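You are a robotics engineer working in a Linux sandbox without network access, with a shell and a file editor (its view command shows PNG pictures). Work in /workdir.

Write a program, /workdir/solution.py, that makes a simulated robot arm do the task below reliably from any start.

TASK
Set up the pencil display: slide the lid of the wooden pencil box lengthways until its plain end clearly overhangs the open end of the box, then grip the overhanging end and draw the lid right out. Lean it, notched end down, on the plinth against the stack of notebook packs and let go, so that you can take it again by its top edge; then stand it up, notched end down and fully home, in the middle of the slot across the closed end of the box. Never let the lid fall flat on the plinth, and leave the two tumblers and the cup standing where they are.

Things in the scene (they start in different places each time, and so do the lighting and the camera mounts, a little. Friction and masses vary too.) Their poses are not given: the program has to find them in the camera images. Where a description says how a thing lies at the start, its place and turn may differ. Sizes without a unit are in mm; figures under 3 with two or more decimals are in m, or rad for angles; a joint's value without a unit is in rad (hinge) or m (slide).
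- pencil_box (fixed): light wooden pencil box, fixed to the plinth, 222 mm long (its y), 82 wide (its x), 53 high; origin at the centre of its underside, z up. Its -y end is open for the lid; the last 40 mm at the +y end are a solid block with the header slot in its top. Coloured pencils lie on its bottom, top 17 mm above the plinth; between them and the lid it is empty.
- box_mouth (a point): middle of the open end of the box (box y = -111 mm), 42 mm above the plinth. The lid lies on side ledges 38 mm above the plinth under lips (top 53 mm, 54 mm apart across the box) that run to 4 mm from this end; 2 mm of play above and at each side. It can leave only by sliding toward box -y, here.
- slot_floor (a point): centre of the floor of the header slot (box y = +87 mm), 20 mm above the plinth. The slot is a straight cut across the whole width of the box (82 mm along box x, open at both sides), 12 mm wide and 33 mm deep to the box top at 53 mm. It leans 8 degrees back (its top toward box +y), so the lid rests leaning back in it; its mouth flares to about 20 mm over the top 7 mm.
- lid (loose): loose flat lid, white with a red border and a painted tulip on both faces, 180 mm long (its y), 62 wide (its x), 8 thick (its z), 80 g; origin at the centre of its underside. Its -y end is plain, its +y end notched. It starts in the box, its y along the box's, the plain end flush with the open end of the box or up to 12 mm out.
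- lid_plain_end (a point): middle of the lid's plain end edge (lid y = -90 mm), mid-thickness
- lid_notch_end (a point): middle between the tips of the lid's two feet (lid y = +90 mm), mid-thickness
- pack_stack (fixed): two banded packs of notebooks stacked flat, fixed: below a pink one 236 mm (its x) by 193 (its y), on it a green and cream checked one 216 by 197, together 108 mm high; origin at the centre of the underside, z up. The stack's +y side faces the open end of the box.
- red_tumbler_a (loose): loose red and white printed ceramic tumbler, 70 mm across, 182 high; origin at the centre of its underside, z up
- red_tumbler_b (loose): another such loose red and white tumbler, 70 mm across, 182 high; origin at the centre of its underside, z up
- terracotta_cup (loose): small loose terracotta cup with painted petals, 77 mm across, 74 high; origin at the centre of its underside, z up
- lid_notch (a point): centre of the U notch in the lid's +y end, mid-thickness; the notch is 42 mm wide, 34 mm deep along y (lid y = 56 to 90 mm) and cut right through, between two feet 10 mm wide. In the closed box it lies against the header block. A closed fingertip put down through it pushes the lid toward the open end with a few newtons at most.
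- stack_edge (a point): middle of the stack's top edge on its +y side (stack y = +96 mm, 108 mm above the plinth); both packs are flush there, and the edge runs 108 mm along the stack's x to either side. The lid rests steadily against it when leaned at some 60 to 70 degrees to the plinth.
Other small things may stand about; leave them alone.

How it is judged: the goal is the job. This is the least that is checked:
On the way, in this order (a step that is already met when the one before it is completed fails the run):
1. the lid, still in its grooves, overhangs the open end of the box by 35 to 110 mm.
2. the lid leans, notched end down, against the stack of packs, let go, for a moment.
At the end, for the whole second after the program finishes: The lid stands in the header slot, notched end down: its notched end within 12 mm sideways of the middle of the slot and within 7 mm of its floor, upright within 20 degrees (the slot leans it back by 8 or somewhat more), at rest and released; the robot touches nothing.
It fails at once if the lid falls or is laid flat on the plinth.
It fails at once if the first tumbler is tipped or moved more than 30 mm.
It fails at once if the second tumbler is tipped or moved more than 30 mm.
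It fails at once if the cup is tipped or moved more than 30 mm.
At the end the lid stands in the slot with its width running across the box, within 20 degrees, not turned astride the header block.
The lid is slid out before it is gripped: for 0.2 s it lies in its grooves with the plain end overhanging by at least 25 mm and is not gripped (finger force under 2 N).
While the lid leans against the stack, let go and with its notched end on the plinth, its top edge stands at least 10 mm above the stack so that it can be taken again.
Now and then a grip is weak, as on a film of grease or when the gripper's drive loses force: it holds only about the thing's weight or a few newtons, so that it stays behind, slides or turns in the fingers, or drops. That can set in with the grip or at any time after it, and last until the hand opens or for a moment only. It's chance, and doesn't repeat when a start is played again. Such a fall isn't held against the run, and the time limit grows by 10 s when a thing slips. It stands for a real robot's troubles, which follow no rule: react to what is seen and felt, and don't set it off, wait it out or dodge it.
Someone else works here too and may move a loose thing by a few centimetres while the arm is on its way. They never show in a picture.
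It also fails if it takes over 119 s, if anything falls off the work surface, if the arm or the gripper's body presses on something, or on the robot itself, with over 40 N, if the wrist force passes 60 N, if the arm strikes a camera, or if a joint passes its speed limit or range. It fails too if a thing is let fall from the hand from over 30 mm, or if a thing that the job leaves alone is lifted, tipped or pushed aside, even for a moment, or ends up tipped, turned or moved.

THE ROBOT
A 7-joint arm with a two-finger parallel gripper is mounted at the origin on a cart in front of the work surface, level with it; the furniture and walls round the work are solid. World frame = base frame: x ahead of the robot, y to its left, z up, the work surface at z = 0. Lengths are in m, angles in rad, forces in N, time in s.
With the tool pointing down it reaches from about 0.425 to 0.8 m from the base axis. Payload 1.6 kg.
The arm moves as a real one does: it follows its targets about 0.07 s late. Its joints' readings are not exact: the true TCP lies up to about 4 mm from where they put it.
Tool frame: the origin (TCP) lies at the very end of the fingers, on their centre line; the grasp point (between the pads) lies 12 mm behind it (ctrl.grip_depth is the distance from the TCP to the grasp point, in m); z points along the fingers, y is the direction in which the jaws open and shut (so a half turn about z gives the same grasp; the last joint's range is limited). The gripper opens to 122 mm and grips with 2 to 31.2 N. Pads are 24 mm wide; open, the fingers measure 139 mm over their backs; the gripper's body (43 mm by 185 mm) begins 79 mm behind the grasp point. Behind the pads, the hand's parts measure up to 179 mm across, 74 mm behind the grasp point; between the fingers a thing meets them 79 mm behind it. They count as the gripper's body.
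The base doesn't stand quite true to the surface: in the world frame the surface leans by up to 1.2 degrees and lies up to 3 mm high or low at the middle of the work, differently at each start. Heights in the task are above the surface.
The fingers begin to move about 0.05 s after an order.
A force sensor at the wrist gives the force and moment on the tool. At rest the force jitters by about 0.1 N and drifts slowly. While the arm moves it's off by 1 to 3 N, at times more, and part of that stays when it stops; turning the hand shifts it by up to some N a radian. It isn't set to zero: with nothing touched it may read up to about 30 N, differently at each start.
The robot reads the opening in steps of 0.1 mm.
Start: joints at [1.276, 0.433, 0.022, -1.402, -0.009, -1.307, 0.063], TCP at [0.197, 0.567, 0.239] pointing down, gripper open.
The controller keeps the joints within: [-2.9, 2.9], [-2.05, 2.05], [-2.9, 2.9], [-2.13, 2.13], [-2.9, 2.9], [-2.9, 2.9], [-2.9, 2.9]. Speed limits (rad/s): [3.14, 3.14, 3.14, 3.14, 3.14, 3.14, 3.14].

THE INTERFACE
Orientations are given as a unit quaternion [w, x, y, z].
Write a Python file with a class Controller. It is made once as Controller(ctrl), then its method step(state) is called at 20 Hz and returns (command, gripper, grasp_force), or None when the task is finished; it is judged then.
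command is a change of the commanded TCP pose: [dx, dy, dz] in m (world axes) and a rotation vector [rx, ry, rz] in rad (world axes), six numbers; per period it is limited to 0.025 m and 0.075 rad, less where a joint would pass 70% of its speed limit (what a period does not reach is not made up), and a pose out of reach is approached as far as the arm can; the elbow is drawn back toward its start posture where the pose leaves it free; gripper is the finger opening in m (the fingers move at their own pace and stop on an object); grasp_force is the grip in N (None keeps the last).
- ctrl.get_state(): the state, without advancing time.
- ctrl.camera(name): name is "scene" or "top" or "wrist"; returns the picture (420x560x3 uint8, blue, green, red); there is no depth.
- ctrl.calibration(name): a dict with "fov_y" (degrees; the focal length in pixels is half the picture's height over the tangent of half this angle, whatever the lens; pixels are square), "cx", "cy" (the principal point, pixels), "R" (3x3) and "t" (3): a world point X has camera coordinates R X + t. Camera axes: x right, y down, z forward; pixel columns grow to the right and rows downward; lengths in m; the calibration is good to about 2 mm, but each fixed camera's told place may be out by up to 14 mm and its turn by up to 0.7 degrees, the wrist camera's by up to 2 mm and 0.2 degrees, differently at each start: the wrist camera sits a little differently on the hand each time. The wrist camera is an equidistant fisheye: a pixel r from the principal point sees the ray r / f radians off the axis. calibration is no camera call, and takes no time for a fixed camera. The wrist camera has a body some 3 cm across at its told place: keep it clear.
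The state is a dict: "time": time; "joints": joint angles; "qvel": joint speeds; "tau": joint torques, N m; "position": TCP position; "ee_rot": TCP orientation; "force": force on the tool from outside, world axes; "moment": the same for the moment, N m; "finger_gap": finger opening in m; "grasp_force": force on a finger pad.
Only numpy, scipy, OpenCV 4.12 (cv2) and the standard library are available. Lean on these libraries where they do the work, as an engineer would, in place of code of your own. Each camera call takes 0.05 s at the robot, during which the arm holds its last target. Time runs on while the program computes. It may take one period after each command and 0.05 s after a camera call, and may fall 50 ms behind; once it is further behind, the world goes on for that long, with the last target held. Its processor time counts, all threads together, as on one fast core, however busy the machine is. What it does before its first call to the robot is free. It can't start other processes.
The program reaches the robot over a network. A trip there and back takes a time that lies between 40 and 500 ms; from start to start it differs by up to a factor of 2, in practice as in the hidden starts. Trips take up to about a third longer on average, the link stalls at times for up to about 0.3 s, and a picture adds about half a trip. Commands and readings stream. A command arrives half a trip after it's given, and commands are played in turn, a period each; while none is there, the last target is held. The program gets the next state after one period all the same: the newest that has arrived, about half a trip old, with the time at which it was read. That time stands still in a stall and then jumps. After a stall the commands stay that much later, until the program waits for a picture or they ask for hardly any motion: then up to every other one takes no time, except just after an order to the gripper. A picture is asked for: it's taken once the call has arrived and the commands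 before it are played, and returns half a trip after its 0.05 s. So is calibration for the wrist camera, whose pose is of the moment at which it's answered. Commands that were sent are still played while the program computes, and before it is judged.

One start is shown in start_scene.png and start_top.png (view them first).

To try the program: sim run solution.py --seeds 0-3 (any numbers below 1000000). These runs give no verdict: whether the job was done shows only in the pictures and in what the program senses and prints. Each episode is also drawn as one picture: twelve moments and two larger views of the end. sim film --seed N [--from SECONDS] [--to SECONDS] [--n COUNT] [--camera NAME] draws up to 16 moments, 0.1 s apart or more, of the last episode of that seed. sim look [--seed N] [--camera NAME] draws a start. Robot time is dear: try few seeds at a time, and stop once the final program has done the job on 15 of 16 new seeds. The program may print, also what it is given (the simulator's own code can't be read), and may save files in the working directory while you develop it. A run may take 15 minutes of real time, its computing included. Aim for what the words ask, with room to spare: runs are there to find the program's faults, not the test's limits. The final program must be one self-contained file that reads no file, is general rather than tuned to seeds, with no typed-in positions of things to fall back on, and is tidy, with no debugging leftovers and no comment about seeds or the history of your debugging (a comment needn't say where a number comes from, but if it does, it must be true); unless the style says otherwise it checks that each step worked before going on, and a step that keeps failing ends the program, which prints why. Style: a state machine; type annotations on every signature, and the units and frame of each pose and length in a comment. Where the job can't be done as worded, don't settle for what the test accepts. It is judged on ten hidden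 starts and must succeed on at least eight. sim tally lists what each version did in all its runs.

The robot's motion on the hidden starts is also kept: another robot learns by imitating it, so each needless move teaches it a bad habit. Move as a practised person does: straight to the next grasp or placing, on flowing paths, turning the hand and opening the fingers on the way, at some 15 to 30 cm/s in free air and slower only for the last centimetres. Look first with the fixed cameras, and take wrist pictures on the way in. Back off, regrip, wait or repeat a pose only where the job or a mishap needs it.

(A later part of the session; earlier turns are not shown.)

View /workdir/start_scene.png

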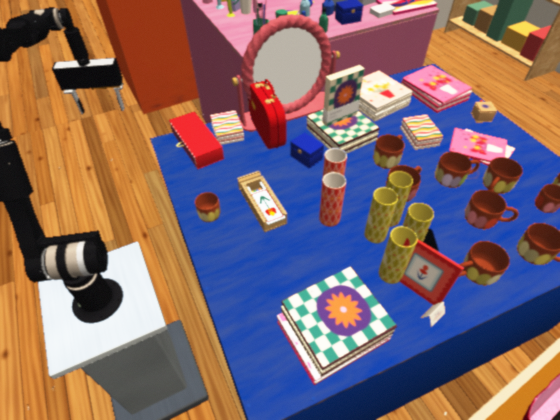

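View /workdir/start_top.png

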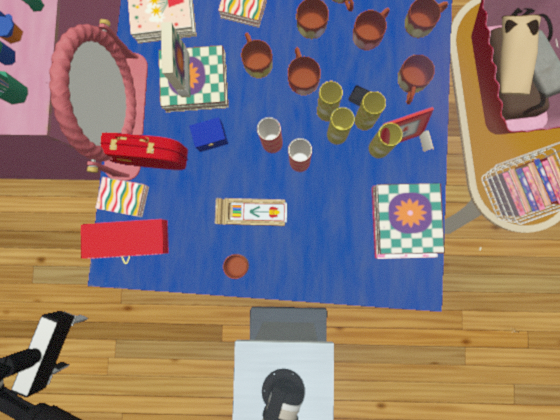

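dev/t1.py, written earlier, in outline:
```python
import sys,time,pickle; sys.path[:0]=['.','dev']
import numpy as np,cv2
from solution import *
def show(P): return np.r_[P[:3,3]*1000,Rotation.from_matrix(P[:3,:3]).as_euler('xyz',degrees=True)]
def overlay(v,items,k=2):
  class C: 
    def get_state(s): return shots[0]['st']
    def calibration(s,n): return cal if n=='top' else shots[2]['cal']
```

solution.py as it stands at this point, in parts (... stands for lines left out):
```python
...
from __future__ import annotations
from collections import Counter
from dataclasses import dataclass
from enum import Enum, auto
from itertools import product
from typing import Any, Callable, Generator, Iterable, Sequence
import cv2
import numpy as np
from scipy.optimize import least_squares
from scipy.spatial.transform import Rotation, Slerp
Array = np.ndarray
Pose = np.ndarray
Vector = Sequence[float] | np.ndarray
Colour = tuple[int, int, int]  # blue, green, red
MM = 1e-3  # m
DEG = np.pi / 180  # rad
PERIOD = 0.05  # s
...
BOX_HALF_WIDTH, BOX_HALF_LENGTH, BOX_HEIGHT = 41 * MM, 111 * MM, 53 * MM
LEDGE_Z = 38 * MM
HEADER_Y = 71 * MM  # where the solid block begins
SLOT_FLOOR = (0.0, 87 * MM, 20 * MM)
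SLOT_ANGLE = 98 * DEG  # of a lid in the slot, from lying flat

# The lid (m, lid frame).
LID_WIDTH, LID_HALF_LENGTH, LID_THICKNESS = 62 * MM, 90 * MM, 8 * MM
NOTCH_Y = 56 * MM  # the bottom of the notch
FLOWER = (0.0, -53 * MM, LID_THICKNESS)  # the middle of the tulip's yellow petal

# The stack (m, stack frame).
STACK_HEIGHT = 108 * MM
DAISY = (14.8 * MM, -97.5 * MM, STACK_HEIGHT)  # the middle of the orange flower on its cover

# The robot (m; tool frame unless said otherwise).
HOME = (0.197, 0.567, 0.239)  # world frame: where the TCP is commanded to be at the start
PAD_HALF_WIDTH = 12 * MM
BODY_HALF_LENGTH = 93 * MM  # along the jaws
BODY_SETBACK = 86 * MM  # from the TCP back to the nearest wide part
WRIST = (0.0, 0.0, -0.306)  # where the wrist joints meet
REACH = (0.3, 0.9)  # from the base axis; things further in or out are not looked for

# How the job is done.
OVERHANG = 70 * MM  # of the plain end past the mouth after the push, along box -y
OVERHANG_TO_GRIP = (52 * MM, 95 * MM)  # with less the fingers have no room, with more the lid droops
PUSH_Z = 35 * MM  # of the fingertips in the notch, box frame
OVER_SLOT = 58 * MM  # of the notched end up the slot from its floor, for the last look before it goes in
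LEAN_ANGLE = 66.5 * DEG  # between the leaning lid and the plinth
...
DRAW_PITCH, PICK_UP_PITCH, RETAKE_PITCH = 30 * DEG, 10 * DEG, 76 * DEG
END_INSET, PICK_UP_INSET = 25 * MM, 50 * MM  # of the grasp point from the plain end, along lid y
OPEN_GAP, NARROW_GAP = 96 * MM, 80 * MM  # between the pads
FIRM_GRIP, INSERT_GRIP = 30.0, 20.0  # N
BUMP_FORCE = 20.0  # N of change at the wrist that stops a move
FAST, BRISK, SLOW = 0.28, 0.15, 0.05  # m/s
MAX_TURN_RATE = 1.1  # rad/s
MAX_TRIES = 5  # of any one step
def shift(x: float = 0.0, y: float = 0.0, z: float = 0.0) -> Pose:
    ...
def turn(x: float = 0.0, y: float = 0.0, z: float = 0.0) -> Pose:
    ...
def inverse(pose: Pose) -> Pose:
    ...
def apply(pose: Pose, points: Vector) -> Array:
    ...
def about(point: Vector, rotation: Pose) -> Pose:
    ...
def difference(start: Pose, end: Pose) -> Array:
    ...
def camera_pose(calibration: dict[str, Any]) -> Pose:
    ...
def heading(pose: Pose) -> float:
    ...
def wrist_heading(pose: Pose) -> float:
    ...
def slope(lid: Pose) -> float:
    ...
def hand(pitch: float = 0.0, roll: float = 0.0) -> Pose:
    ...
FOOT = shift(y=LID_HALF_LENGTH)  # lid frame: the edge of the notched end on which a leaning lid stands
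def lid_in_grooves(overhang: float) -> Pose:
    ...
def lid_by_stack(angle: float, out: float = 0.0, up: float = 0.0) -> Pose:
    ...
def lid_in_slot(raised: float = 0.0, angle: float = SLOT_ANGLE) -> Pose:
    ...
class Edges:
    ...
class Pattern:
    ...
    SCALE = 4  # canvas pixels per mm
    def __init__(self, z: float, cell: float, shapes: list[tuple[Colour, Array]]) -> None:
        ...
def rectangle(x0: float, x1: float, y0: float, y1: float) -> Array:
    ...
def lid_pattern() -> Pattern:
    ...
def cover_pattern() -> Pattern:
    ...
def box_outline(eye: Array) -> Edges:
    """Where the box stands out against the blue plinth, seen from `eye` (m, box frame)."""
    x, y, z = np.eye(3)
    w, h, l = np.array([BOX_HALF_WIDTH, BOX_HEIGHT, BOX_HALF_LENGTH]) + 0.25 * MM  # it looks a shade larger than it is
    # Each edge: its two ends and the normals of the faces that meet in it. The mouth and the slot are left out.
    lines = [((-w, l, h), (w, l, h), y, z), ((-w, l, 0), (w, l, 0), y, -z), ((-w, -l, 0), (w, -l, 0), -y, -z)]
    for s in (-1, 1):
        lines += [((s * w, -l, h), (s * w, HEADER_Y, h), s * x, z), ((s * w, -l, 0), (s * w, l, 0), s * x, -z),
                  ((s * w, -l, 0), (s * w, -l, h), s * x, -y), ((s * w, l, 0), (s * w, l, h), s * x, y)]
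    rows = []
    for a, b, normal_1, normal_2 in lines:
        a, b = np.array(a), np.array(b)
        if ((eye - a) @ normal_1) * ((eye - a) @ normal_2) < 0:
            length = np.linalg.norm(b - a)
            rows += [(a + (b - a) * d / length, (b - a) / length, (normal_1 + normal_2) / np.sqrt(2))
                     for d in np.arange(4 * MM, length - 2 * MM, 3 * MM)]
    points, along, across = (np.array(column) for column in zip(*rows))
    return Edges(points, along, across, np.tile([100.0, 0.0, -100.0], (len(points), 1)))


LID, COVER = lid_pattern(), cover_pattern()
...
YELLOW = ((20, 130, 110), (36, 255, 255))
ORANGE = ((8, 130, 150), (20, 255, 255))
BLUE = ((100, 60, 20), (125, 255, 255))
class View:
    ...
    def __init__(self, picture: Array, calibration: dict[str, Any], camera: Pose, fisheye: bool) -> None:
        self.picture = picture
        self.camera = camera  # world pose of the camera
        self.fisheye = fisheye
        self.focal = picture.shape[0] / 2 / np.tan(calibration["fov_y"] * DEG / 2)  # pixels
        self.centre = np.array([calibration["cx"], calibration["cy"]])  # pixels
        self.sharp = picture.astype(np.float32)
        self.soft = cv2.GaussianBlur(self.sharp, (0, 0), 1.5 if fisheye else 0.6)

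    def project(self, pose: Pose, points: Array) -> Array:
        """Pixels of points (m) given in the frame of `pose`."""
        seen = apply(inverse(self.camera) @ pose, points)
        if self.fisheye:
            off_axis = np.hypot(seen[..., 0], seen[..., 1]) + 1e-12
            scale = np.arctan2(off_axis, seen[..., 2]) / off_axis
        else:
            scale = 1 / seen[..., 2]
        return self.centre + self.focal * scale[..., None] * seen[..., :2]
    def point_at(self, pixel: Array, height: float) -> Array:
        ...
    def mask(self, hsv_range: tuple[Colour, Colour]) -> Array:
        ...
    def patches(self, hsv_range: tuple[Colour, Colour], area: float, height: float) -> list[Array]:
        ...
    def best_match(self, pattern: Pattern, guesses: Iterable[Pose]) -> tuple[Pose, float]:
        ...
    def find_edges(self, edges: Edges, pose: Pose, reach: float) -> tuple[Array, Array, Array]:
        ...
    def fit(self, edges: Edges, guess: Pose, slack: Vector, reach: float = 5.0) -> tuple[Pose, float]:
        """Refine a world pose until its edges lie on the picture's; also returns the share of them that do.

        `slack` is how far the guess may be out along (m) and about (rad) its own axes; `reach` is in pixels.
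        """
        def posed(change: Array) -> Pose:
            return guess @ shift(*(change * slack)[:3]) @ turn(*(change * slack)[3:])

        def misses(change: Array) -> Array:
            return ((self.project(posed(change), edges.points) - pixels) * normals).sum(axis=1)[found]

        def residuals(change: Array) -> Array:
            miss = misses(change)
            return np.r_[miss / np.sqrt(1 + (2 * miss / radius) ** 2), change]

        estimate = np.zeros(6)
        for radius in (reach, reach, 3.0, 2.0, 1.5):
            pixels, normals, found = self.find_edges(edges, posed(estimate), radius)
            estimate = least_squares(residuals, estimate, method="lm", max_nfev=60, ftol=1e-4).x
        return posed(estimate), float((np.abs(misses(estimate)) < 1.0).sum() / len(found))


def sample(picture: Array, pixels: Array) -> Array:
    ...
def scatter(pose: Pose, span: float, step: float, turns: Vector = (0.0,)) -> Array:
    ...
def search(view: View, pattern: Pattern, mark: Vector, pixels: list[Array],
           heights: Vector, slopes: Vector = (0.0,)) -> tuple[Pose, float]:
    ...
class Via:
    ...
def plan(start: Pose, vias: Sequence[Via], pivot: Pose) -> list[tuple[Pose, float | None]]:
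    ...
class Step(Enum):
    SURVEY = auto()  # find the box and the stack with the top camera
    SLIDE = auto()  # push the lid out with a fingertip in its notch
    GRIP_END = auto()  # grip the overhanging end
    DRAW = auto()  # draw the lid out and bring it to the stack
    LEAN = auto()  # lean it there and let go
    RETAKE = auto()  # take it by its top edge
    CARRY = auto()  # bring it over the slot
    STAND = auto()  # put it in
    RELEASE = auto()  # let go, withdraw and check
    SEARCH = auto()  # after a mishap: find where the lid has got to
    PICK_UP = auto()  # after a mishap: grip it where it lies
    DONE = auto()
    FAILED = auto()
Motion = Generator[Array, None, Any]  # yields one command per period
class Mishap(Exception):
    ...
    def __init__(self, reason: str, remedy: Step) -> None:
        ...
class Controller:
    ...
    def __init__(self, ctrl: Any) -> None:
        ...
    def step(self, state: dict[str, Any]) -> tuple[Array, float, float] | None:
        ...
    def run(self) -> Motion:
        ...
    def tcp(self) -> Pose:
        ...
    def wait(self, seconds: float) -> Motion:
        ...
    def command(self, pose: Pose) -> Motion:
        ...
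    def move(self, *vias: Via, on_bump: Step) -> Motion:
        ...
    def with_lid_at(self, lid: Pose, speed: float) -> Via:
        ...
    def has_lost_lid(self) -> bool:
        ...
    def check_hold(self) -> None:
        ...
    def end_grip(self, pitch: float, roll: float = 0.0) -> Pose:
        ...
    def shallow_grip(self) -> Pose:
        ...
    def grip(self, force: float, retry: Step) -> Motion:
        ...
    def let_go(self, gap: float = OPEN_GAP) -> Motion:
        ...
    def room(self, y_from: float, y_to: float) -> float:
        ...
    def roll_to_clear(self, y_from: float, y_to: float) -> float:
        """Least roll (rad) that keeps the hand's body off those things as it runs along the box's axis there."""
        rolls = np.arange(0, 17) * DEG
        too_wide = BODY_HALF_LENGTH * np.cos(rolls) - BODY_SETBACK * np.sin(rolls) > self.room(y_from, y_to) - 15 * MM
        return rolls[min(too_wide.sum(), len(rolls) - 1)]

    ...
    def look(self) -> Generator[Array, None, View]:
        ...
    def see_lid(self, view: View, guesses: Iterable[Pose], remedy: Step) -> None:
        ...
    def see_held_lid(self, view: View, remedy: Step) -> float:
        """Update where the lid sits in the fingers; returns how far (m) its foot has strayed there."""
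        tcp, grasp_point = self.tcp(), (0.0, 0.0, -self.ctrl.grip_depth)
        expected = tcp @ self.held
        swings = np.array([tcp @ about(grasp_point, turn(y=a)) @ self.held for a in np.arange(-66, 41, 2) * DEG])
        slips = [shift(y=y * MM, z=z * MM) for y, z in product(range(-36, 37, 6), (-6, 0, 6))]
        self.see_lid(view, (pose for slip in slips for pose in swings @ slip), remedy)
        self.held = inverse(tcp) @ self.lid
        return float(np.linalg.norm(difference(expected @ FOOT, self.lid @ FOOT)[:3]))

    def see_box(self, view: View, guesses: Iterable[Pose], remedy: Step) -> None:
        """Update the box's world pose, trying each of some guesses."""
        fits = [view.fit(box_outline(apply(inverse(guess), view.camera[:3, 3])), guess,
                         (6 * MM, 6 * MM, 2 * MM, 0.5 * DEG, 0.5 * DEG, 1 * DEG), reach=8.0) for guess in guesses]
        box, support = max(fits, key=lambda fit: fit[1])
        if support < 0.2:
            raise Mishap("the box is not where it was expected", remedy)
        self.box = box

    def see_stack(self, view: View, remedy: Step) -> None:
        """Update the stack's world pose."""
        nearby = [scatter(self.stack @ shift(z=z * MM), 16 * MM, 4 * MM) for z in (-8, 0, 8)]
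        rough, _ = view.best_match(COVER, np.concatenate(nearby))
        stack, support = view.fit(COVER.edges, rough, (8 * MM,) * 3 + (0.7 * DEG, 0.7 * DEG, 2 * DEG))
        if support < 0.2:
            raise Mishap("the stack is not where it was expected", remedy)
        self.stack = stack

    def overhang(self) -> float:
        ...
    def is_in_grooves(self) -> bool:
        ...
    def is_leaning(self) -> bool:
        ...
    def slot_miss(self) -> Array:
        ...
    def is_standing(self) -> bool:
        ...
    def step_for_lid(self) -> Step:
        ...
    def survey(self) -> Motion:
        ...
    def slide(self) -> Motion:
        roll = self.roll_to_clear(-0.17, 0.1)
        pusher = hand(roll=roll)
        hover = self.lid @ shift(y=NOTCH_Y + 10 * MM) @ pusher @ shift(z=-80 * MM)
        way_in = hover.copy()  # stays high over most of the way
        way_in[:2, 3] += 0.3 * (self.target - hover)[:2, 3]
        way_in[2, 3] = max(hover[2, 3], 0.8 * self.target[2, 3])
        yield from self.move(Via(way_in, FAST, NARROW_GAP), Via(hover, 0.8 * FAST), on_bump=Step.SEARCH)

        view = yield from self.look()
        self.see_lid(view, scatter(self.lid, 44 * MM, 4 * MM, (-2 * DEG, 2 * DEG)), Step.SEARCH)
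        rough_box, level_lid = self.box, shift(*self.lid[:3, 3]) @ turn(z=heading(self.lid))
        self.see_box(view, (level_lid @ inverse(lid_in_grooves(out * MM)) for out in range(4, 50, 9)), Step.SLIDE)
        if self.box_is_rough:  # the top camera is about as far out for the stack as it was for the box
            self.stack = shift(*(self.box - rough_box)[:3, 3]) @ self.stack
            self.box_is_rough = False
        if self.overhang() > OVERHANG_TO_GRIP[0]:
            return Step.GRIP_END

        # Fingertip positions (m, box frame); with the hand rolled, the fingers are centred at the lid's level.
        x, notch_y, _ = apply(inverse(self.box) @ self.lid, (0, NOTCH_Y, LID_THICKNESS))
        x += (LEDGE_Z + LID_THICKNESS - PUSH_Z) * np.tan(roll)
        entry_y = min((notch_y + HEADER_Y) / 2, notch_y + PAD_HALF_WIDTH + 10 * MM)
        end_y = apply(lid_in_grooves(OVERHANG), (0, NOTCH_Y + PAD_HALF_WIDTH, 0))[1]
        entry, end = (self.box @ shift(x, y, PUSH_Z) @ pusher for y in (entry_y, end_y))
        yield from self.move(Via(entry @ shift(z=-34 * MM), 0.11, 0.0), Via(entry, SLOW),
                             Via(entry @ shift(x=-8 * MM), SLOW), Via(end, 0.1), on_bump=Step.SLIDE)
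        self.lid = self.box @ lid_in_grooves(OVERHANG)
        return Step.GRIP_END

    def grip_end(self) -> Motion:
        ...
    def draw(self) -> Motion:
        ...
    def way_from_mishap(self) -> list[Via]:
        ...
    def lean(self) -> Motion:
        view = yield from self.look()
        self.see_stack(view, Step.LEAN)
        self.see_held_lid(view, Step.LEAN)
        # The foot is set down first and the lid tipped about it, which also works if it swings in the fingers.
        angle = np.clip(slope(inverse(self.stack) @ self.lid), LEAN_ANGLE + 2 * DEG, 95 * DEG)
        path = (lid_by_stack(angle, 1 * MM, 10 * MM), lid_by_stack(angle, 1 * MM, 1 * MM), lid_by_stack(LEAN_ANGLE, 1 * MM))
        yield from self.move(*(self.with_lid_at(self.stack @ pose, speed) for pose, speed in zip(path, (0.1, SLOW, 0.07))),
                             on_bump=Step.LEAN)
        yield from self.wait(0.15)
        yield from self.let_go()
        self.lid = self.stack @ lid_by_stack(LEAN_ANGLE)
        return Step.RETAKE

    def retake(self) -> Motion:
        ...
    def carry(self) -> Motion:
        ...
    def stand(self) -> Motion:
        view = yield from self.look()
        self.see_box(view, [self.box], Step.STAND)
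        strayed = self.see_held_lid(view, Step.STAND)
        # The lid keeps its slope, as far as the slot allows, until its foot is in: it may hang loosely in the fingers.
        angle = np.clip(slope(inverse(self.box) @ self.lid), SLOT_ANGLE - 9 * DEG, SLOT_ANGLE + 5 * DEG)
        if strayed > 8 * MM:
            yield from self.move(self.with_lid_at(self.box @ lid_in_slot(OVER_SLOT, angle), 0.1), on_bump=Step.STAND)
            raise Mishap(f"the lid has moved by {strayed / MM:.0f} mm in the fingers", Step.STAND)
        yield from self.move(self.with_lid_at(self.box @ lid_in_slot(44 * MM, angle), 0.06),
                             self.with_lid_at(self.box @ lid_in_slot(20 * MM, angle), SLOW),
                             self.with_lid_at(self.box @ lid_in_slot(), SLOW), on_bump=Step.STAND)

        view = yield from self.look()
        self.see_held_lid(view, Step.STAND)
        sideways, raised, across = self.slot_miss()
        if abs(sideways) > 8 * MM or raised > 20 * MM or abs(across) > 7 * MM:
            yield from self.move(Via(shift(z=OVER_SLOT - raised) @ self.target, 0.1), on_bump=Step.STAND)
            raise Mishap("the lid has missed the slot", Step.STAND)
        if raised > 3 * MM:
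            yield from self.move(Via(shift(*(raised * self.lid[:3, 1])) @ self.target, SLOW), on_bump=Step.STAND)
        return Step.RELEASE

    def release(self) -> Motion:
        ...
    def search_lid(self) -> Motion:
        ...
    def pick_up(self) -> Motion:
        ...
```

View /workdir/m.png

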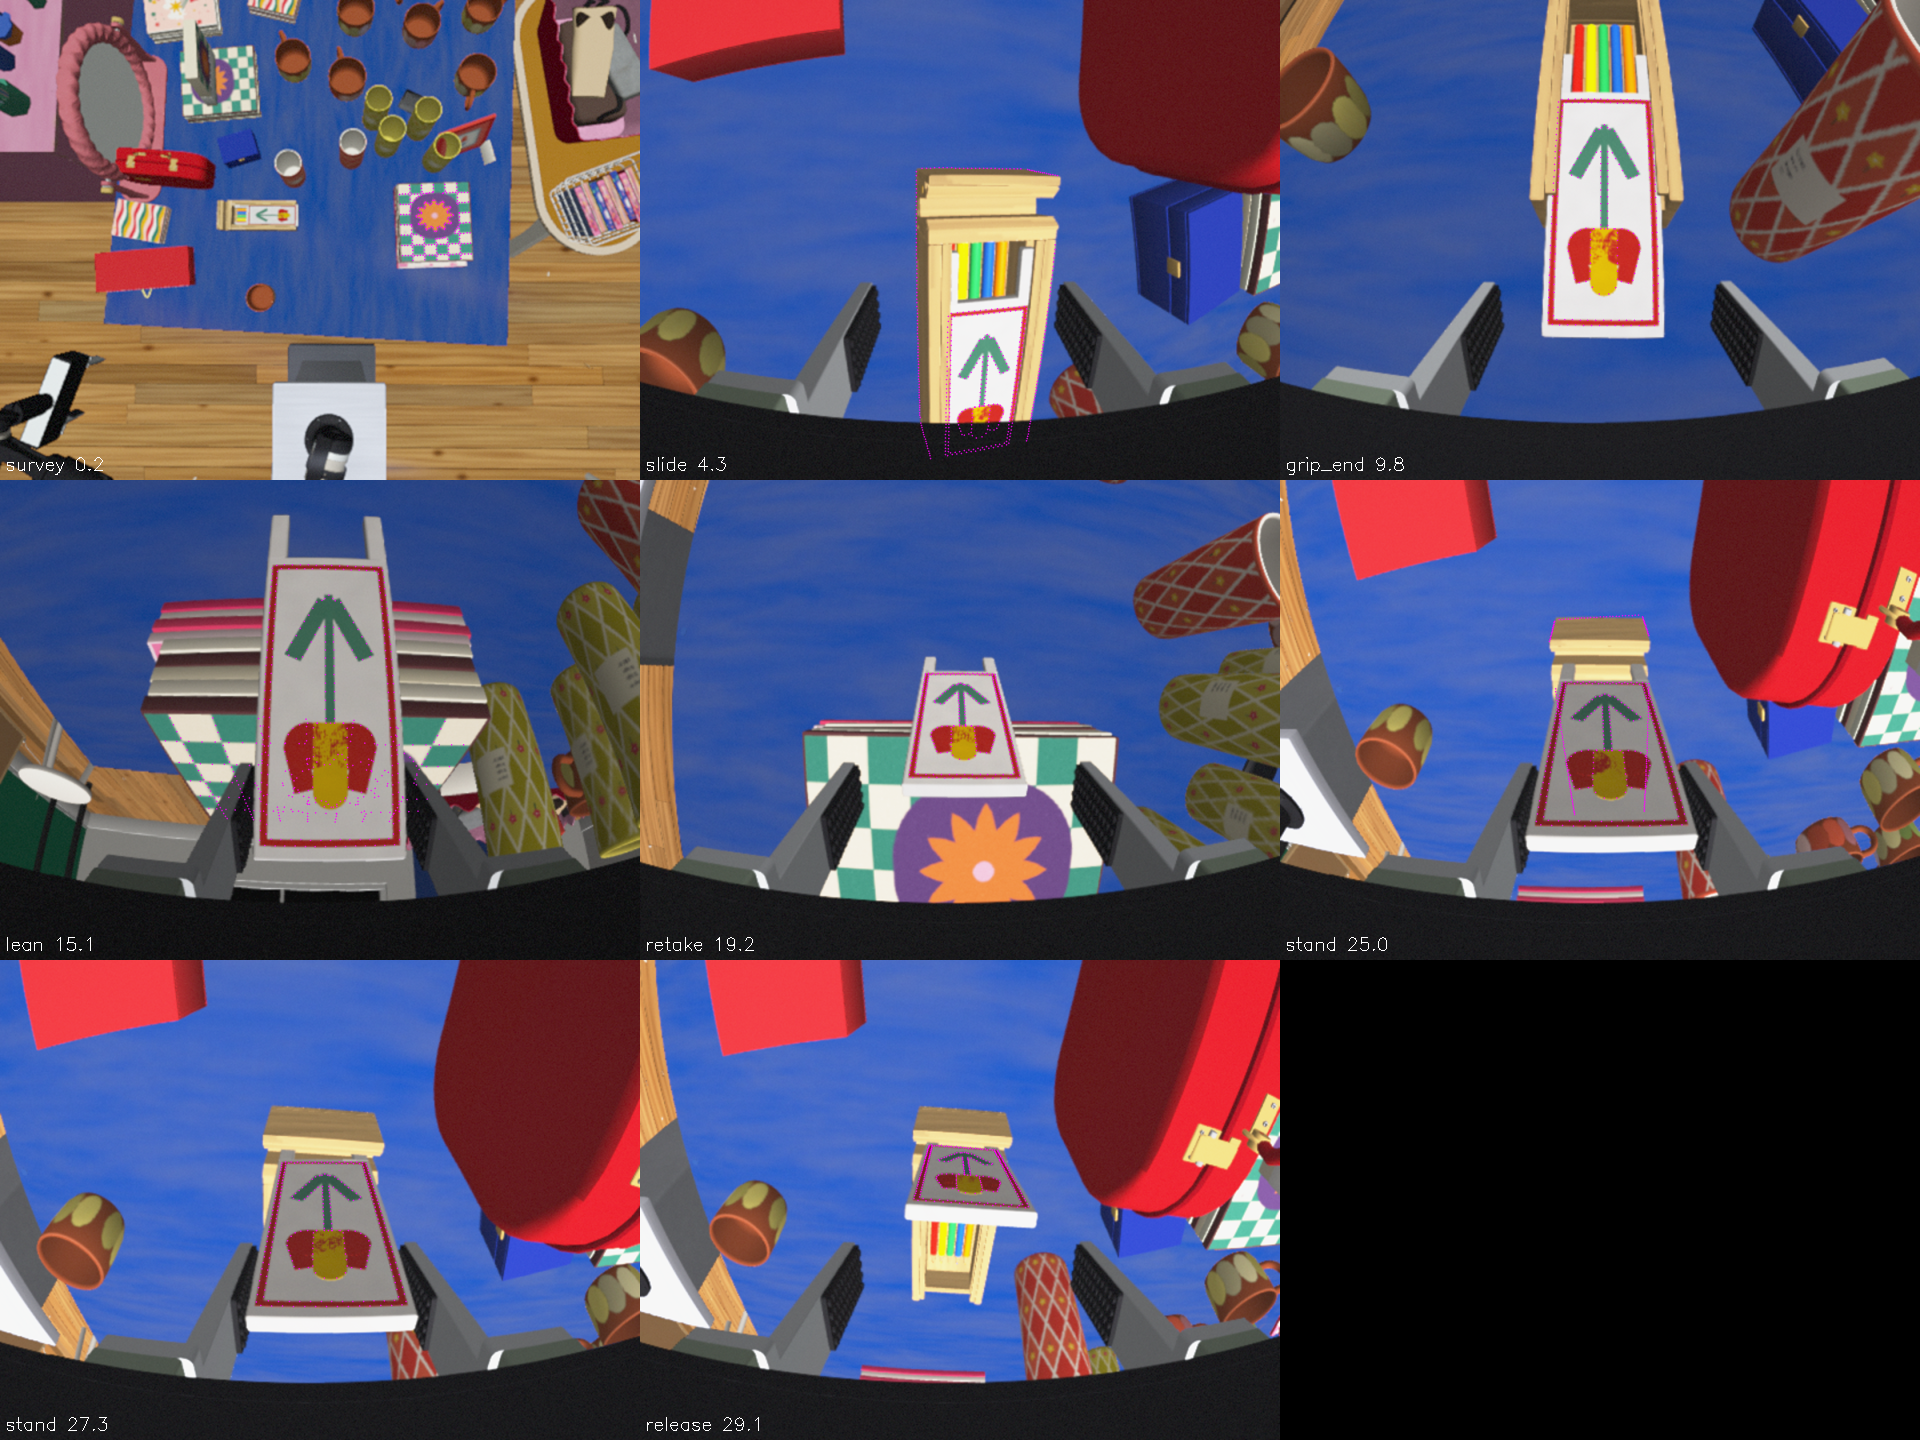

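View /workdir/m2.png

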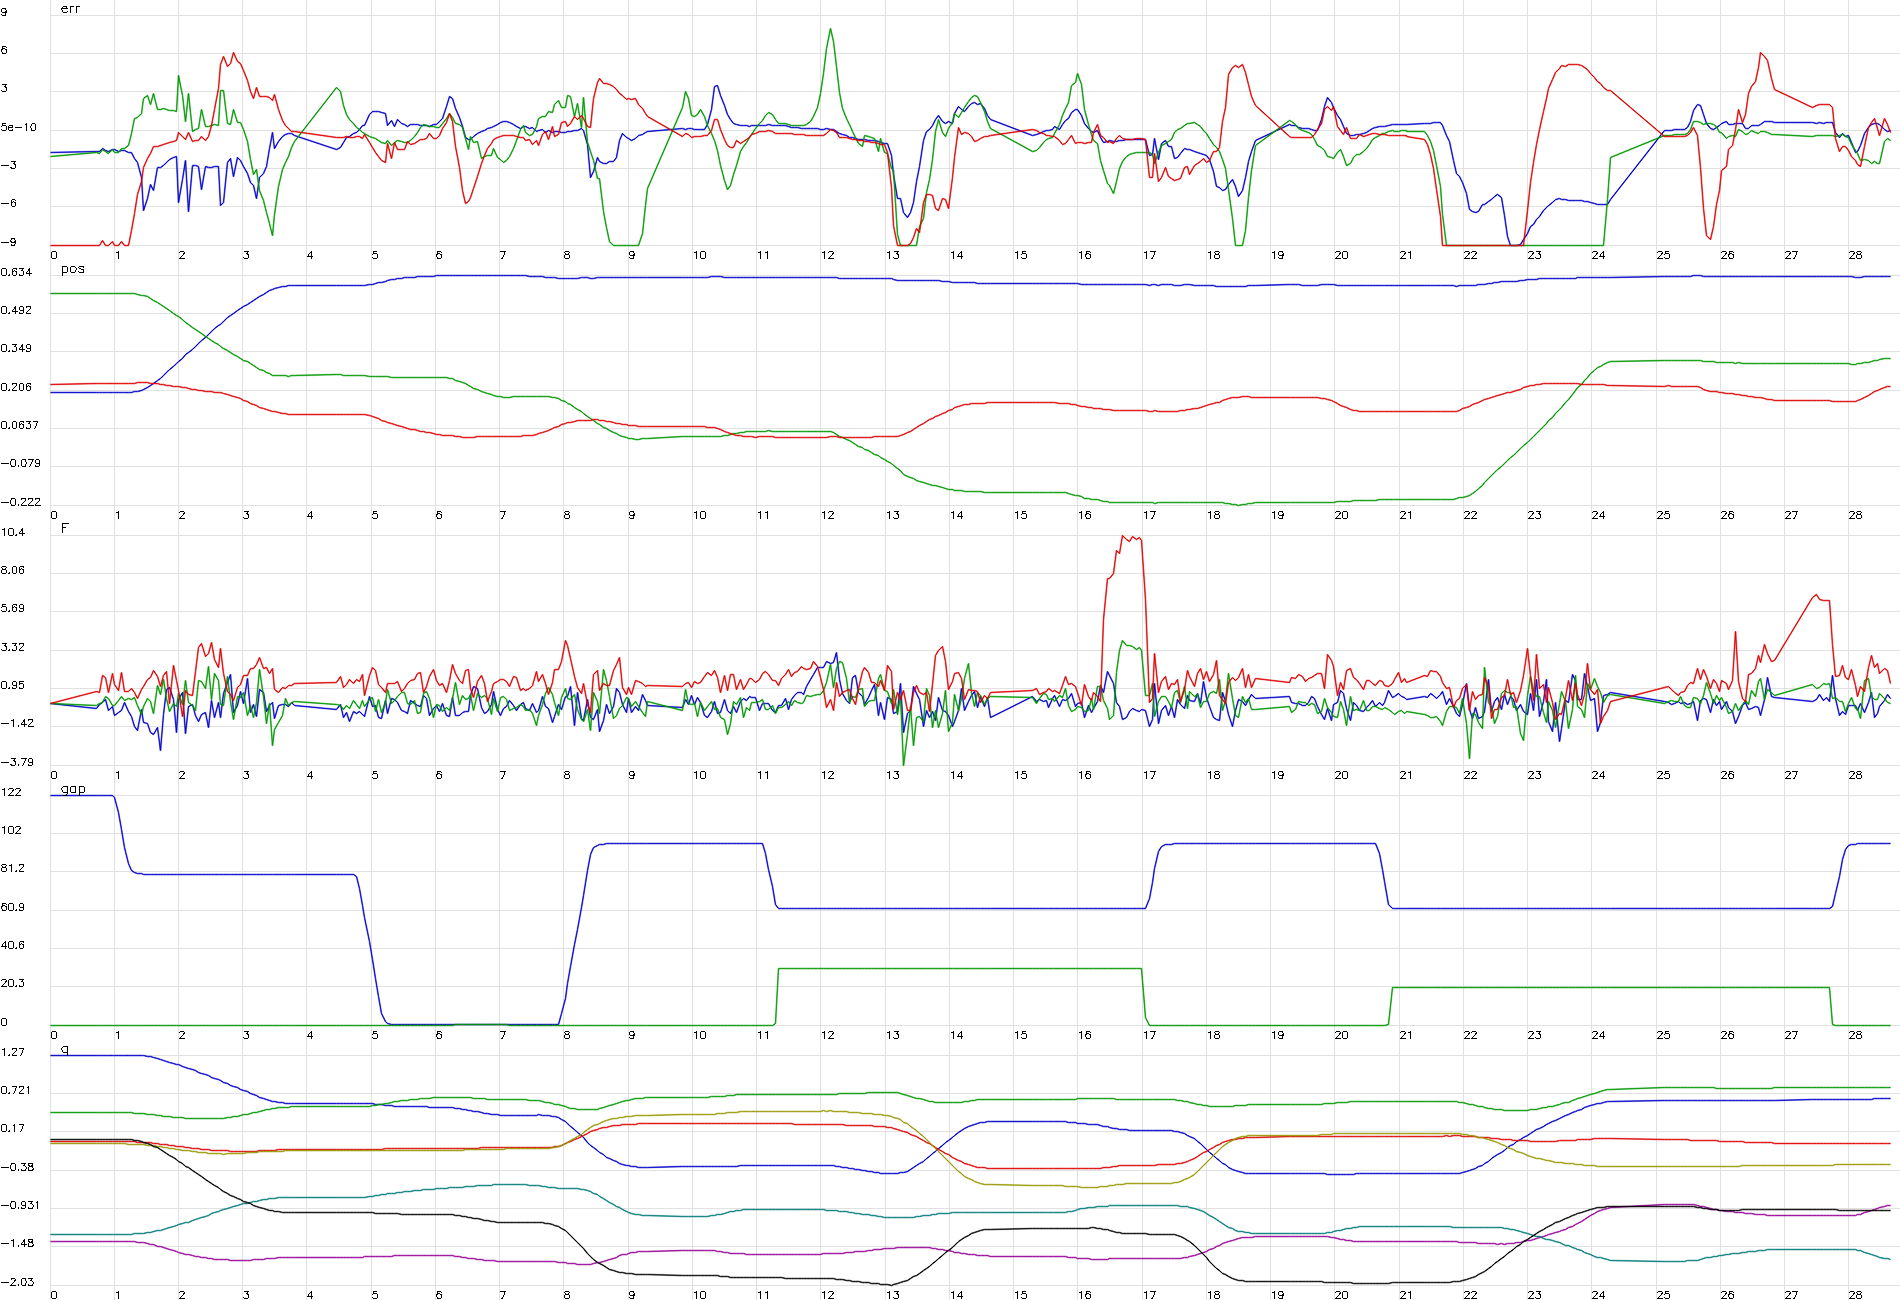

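```bash
cd /workdir; cat > dev/t4.py <<'EOF'
import sys; sys.path[:0]=['.','dev']
from t1 import *
log,rec=pickle.load(open('data/run_92188429.pkl','rb'))
V=[View(r['im'],r['cal'],r['camera'],r['fisheye']) for r in rec]
rows=[]
for z in (.14,.17,.20,.23):
    X,Y=np.meshgrid(np.arange(.62,.9,.001),np.arange(.62,.22,-.001))
    rows.append(np.vstack([cv2.remap(v.picture,v.project(np.eye(4),np.stack([X,Y,X*0+z],-1)).astype(np.float32),None,cv2.INTER_LINEAR) for v in (V[0],V[5],V[7])]))
im=np.hstack(rows)
for x in range(0,im.shape[1],40): im[:,x]//=2
for y in range(0,im.shape[0],40): im[y]//=2
cv2.imwrite('m.png',im)
EOF
python3 dev/t4.py
```

View /workdir/m.png

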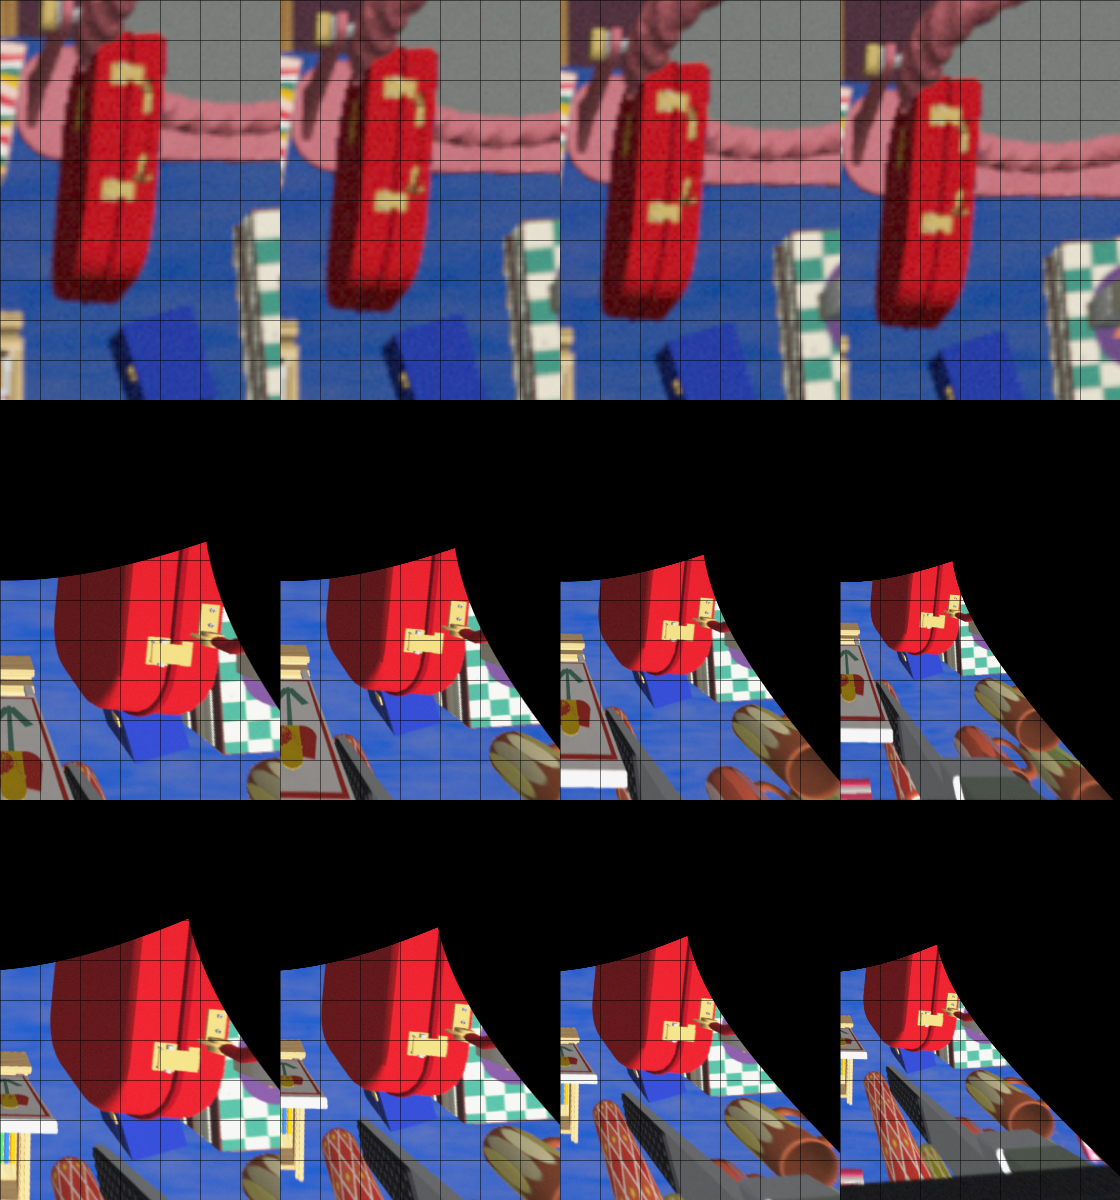

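```bash
cd /workdir; cat > dev/e.py <<'EOF'
class Ed:
    def __init__(s): s.t=open('/workdir/solution.py').read()
    def rep(s,a,b):
        assert s.t.count(a)==1,(s.t.count(a),a); s.t=s.t.replace(a,b)
    def between(s,a,b,new):
        i=s.t.index(a); j=s.t.index(b,i) if b else len(s.t); s.t=s.t[:i]+new+s.t[j:]
    def save(s): open('/workdir/solution.py','w').write(s.t)
EOF
cat > dev/ed3.py <<'EOF'
from e import Ed
e=Ed();rep=e.rep
rep('''1.5 if fisheye else 0.6)
''','''1.5 if fisheye else 0.6)
        self.hidden = np.pad(np.zeros(np.subtract(picture.shape[:2], 6), np.uint8), 3, constant_values=255)
        if fisheye:
            self.hide(camera, np.array([(x, y, 1.0) for x in np.linspace(-3, 3, 25) for y in (BODY_IN_VIEW, 3.0)]))

    def hide(self, pose: Pose, points: Array) -> None:
        """Mark what lies behind some points (m, in the frame of `pose`) as not to be seen."""
        hull = cv2.convexHull(self.project(pose, points).astype(np.int32))
        cv2.fillPoly(self.hidden, [hull], 255)
        cv2.polylines(self.hidden, [hull], True, 255, thickness=7)
''')
rep("            self.hide(camera, np.array([(x, y, 1.0) for x in np.linspace(-3, 3, 25) for y in (BODY_IN_VIEW, 3.0)]))\n",
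"""            body_edge = self.project(camera, [(x, BODY_IN_VIEW, 1.0) for x in np.linspace(-2, 2, 21)])
            below = [(body_edge[-1, 0], picture.shape[0]), (body_edge[0, 0], picture.shape[0])]
            cv2.fillPoly(self.hidden, [np.vstack([body_edge, below]).astype(np.int32)], 255)
""")
rep("REACH = (0.3","BODY_IN_VIEW = 0.5  # y / z in the wrist camera's frame from which on the hand's body blocks the view\nREACH = (0.3")
rep('''also returns the share of them that do.

        `slack` is how far the guess may be out along (m) and about (rad) its own axes; `reach` is in pixels.
        """
''','''also returns the share of them that do.

        `slack` is how far the guess may be out along (m) and about (rad) its own axes; `reach` is in pixels.
        """
        shown = sample(self.hidden, self.project(guess, edges.points)[None])[0] == 0
        if shown.sum() < 30:
            return guess, 0.0
        edges = Edges(edges.points[shown], edges.along[shown], edges.across[shown], edges.contrast[shown])

''')
rep("    return Edges(points, along, across, np.tile([100.0, 0.0, -100.0], (len(points), 1)))",
"    blueness = (90.0, 0.0, -52.0)  # blind to light and shade on the wood\n    return Edges(points, along, across, np.tile(blueness, (len(points), 1)))")
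rep('''        self.held = inverse(tcp) @ self.lid
''','''        self.held = inverse(tcp) @ self.lid
        view.hide(self.lid, LID_BODY)
''')
rep("FLOWER = (","LID_BODY = np.array(list(product((-31, 31), range(-90, 91, 30), (0, 8)))) * MM  # points along its long edges\nFLOWER = (")
rep('''        self.see_stack(view, Step.LEAN)
        self.see_held_lid(view, Step.LEAN)
''','''        self.see_held_lid(view, Step.LEAN)
        self.see_stack(view, Step.LEAN)
''')
rep('''        self.see_box(view, [self.box], Step.STAND)
        strayed = self.see_held_lid(view, Step.STAND)
''','''        strayed = self.see_held_lid(view, Step.STAND)
        self.see_box(view, [self.box], 0.1 * DEG, Step.STAND)
''')
e.between("    def see_box(","        box, support = max",'''    def see_box(self, view: View, guesses: Iterable[Pose], angle_slack: float, remedy: Step) -> None:
        """Update the box's world pose, trying each of some guesses whose attitude is good to `angle_slack` (rad)."""
        slack = (4 * MM, 4 * MM, 2 * MM) + (angle_slack,) * 3
        fits = [view.fit(box_outline(apply(inverse(guess), view.camera[:3, 3])), guess, slack, reach=8.0)
                for guess in guesses]
''')
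rep("range(4, 50, 9)), Step.SLIDE)","range(4, 50, 9)), 0.6 * DEG, Step.SLIDE)")
rep('''        if support < 0.2:
            raise Mishap("the box''','''        if support < 0.45:
            raise Mishap("the box''')
rep('''        if support < 0.2:
            raise Mishap("the stack''','''        if support < 0.3:
            raise Mishap("the stack''')
rep("np.arange(0, 17) * DEG","np.arange(0, 23) * DEG")
rep("lid_by_stack(angle, 1 * MM, 1 * MM), lid_by_stack(LEAN_ANGLE, 1 * MM))","lid_by_stack(angle, 1 * MM, 2 * MM), lid_by_stack(LEAN_ANGLE, 1 * MM, 1 * MM))")
e.save()
EOF
python3 dev/ed3.py; cat > dev/t5.py <<'EOF'
import sys; sys.path[:0]=['.','dev']
from t1 import *
ims=[]
for f in sys.argv[1:]:
  log,rec=pickle.load(open(f,'rb'));B=None
  for r in rec[1:]:
    v=View(r['im'],r['cal'],r['camera'],r['fisheye']);print(r['step'])
    fs={n:(g,P) for n,g,P,s in sorted(r['fits'],key=lambda f:f[3])}
    L,s=v.fit(LID.edges,fs['lid'][1],(8*MM,)*3+(5*DEG,3*DEG,3*DEG));print('  lid',round(s,2),show(L))
    if r['held'] is not None: v.hide(L,LID_BODY)
    if 'box' in fs:
        for d in ([(0,0,0)] if B is None else [(0,0,0),(4,4,0),(-4,-4,2),(4,-4,-2)]):
            g=fs['box'][0] if B is None else shift(*np.array(d)*MM)@B;e=box_outline(apply(inverse(g),v.camera[:3,3]))
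            P,s=v.fit(e,g,(4*MM,4*MM,2*MM)+((.6 if B is None else .1)*DEG,)*3,8);print('  box',round(s,2),show(P),show(inverse(P)@L@shift(0,.09,.004))[:3])
        if B is None:B=P
        im=overlay(v,[(e,P)]);im[cv2.resize(v.hidden,None,fx=2,fy=2)>0]//=2;ims.append(im[200:700,350:850])
    if 'cover' in fs:
        S,s=v.fit(COVER.edges,fs['cover'][0],(8*MM,)*3+(.7*DEG,.7*DEG,2*DEG));print('  cover',round(s,2),show(S))
cv2.imwrite('m.png',np.vstack([np.hstack(ims[:3]),np.hstack(ims[-3:])]))
EOF
python3 dev/t5.py data/run_*
```

View /workdir/m.png

```text
slide
  lid 0.98 [594.63 115.15  39.21  -0.42   0.17 -11.47]
  box 0.87 [598.69 140.63   2.49   0.3   -0.1  -11.52] [ 1.11 64.46 39.71]
draw
  lid 0.99 [580.77  47.73  39.19   1.18   0.87 -11.1 ]
  box 0.85 [599.48 141.94   1.21   0.31  -0.11 -11.41] [-0.01 -5.91 43.86]
  box 0.85 [599.49 141.98   1.2    0.31  -0.11 -11.41] [-0.02 -5.95 43.87]
  box 0.85 [599.46 141.91   1.28   0.31  -0.11 -11.41] [-0.   -5.88 43.8 ]
  box 0.85 [599.48 141.92   1.16   0.31  -0.11 -11.41] [-0.02 -5.9  43.91]
lean
  lid 0.96 [ 536.13 -224.47  105.42  -70.56    0.12   -7.89]
  cover 0.71 [ 526.29 -255.51    0.83    0.3     0.06   -7.73]
retake
  lid 1.0 [ 526.57 -240.46   75.91  -60.22    0.28   -7.64]
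stand
  lid 0.97 [618.42 239.21 171.12 -97.5   -0.06 -11.57]
  box 1.0 [597.39 139.23   2.38   0.3   -0.09 -11.51] [ 0.86 94.8  78.49]
  box 1.0 [597.42 139.28   2.5    0.3   -0.09 -11.51] [ 0.84 94.75 78.36]
  box 1.0 [597.41 139.41   2.99   0.3   -0.09 -11.51] [ 0.86 94.61 77.88]
  box 1.0 [597.37 138.96   1.56   0.3   -0.09 -11.5 ] [ 0.83 95.07 79.3 ]
stand
  lid 0.96 [615.29 231.62 114.6  -97.4   -0.06 -11.43]
  box 1.0 [597.61 139.55   2.64   0.3   -0.09 -11.51] [-0.91 86.24 21.73]
  box 0.98 [597.63 139.61   2.79   0.31  -0.09 -11.5 ] [-0.91 86.18 21.58]
  box 1.0 [597.62 139.64   3.     0.3   -0.09 -11.51] [-0.91 86.15 21.38]
  box 0.98 [597.6  139.35   2.04   0.31  -0.09 -11.5 ] [-0.93 86.45 22.33]
release
  lid 0.99 [ 618.33  244.63  111.32 -106.68    0.25  -11.46]
slide
  lid 0.88 [627.76 175.03  37.08  -0.34  -0.17  -1.12]
  box 0.72 [627.93 217.1    0.28   0.51   0.07  -0.78] [ 0.87 48.31 39.85]
grip_end
  lid 0.93 [624.83 111.56  39.26   1.66  -0.73  -1.34]
lean
  lid 0.97 [ 599.4  -150.19  104.66  -71.07   -0.04    1.29]
  cover 0.64 [ 598.7  -191.93   -3.8     0.6    -0.73    1.71]
retake
  lid 0.99 [ 595.55 -180.38   76.1   -64.44   -0.7     1.66]
stand
  lid 0.99 [628.26 308.65 168.64 -97.4   -0.24  -0.74]
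  box 1.0 [625.43 202.91   0.67   0.52   0.06  -0.79] [ 1.67 98.84 77.31]
  box 0.95 [625.46 203.02   0.96   0.52   0.06  -0.79] [ 1.65 98.73 77.02]
  box 1.0 [625.34 203.28   1.75   0.51   0.06  -0.8 ] [ 1.75 98.46 76.24]
  box 1.0 [625.46 202.55  -0.38   0.52   0.06  -0.79] [ 1.65 99.21 78.36]
stand
  lid 0.99 [627.78 297.24 113.15 -97.18  -0.23   3.11]
release
  lid 0.95 [ 627.23  309.59  110.65 -106.13   -0.67   -0.92]
```

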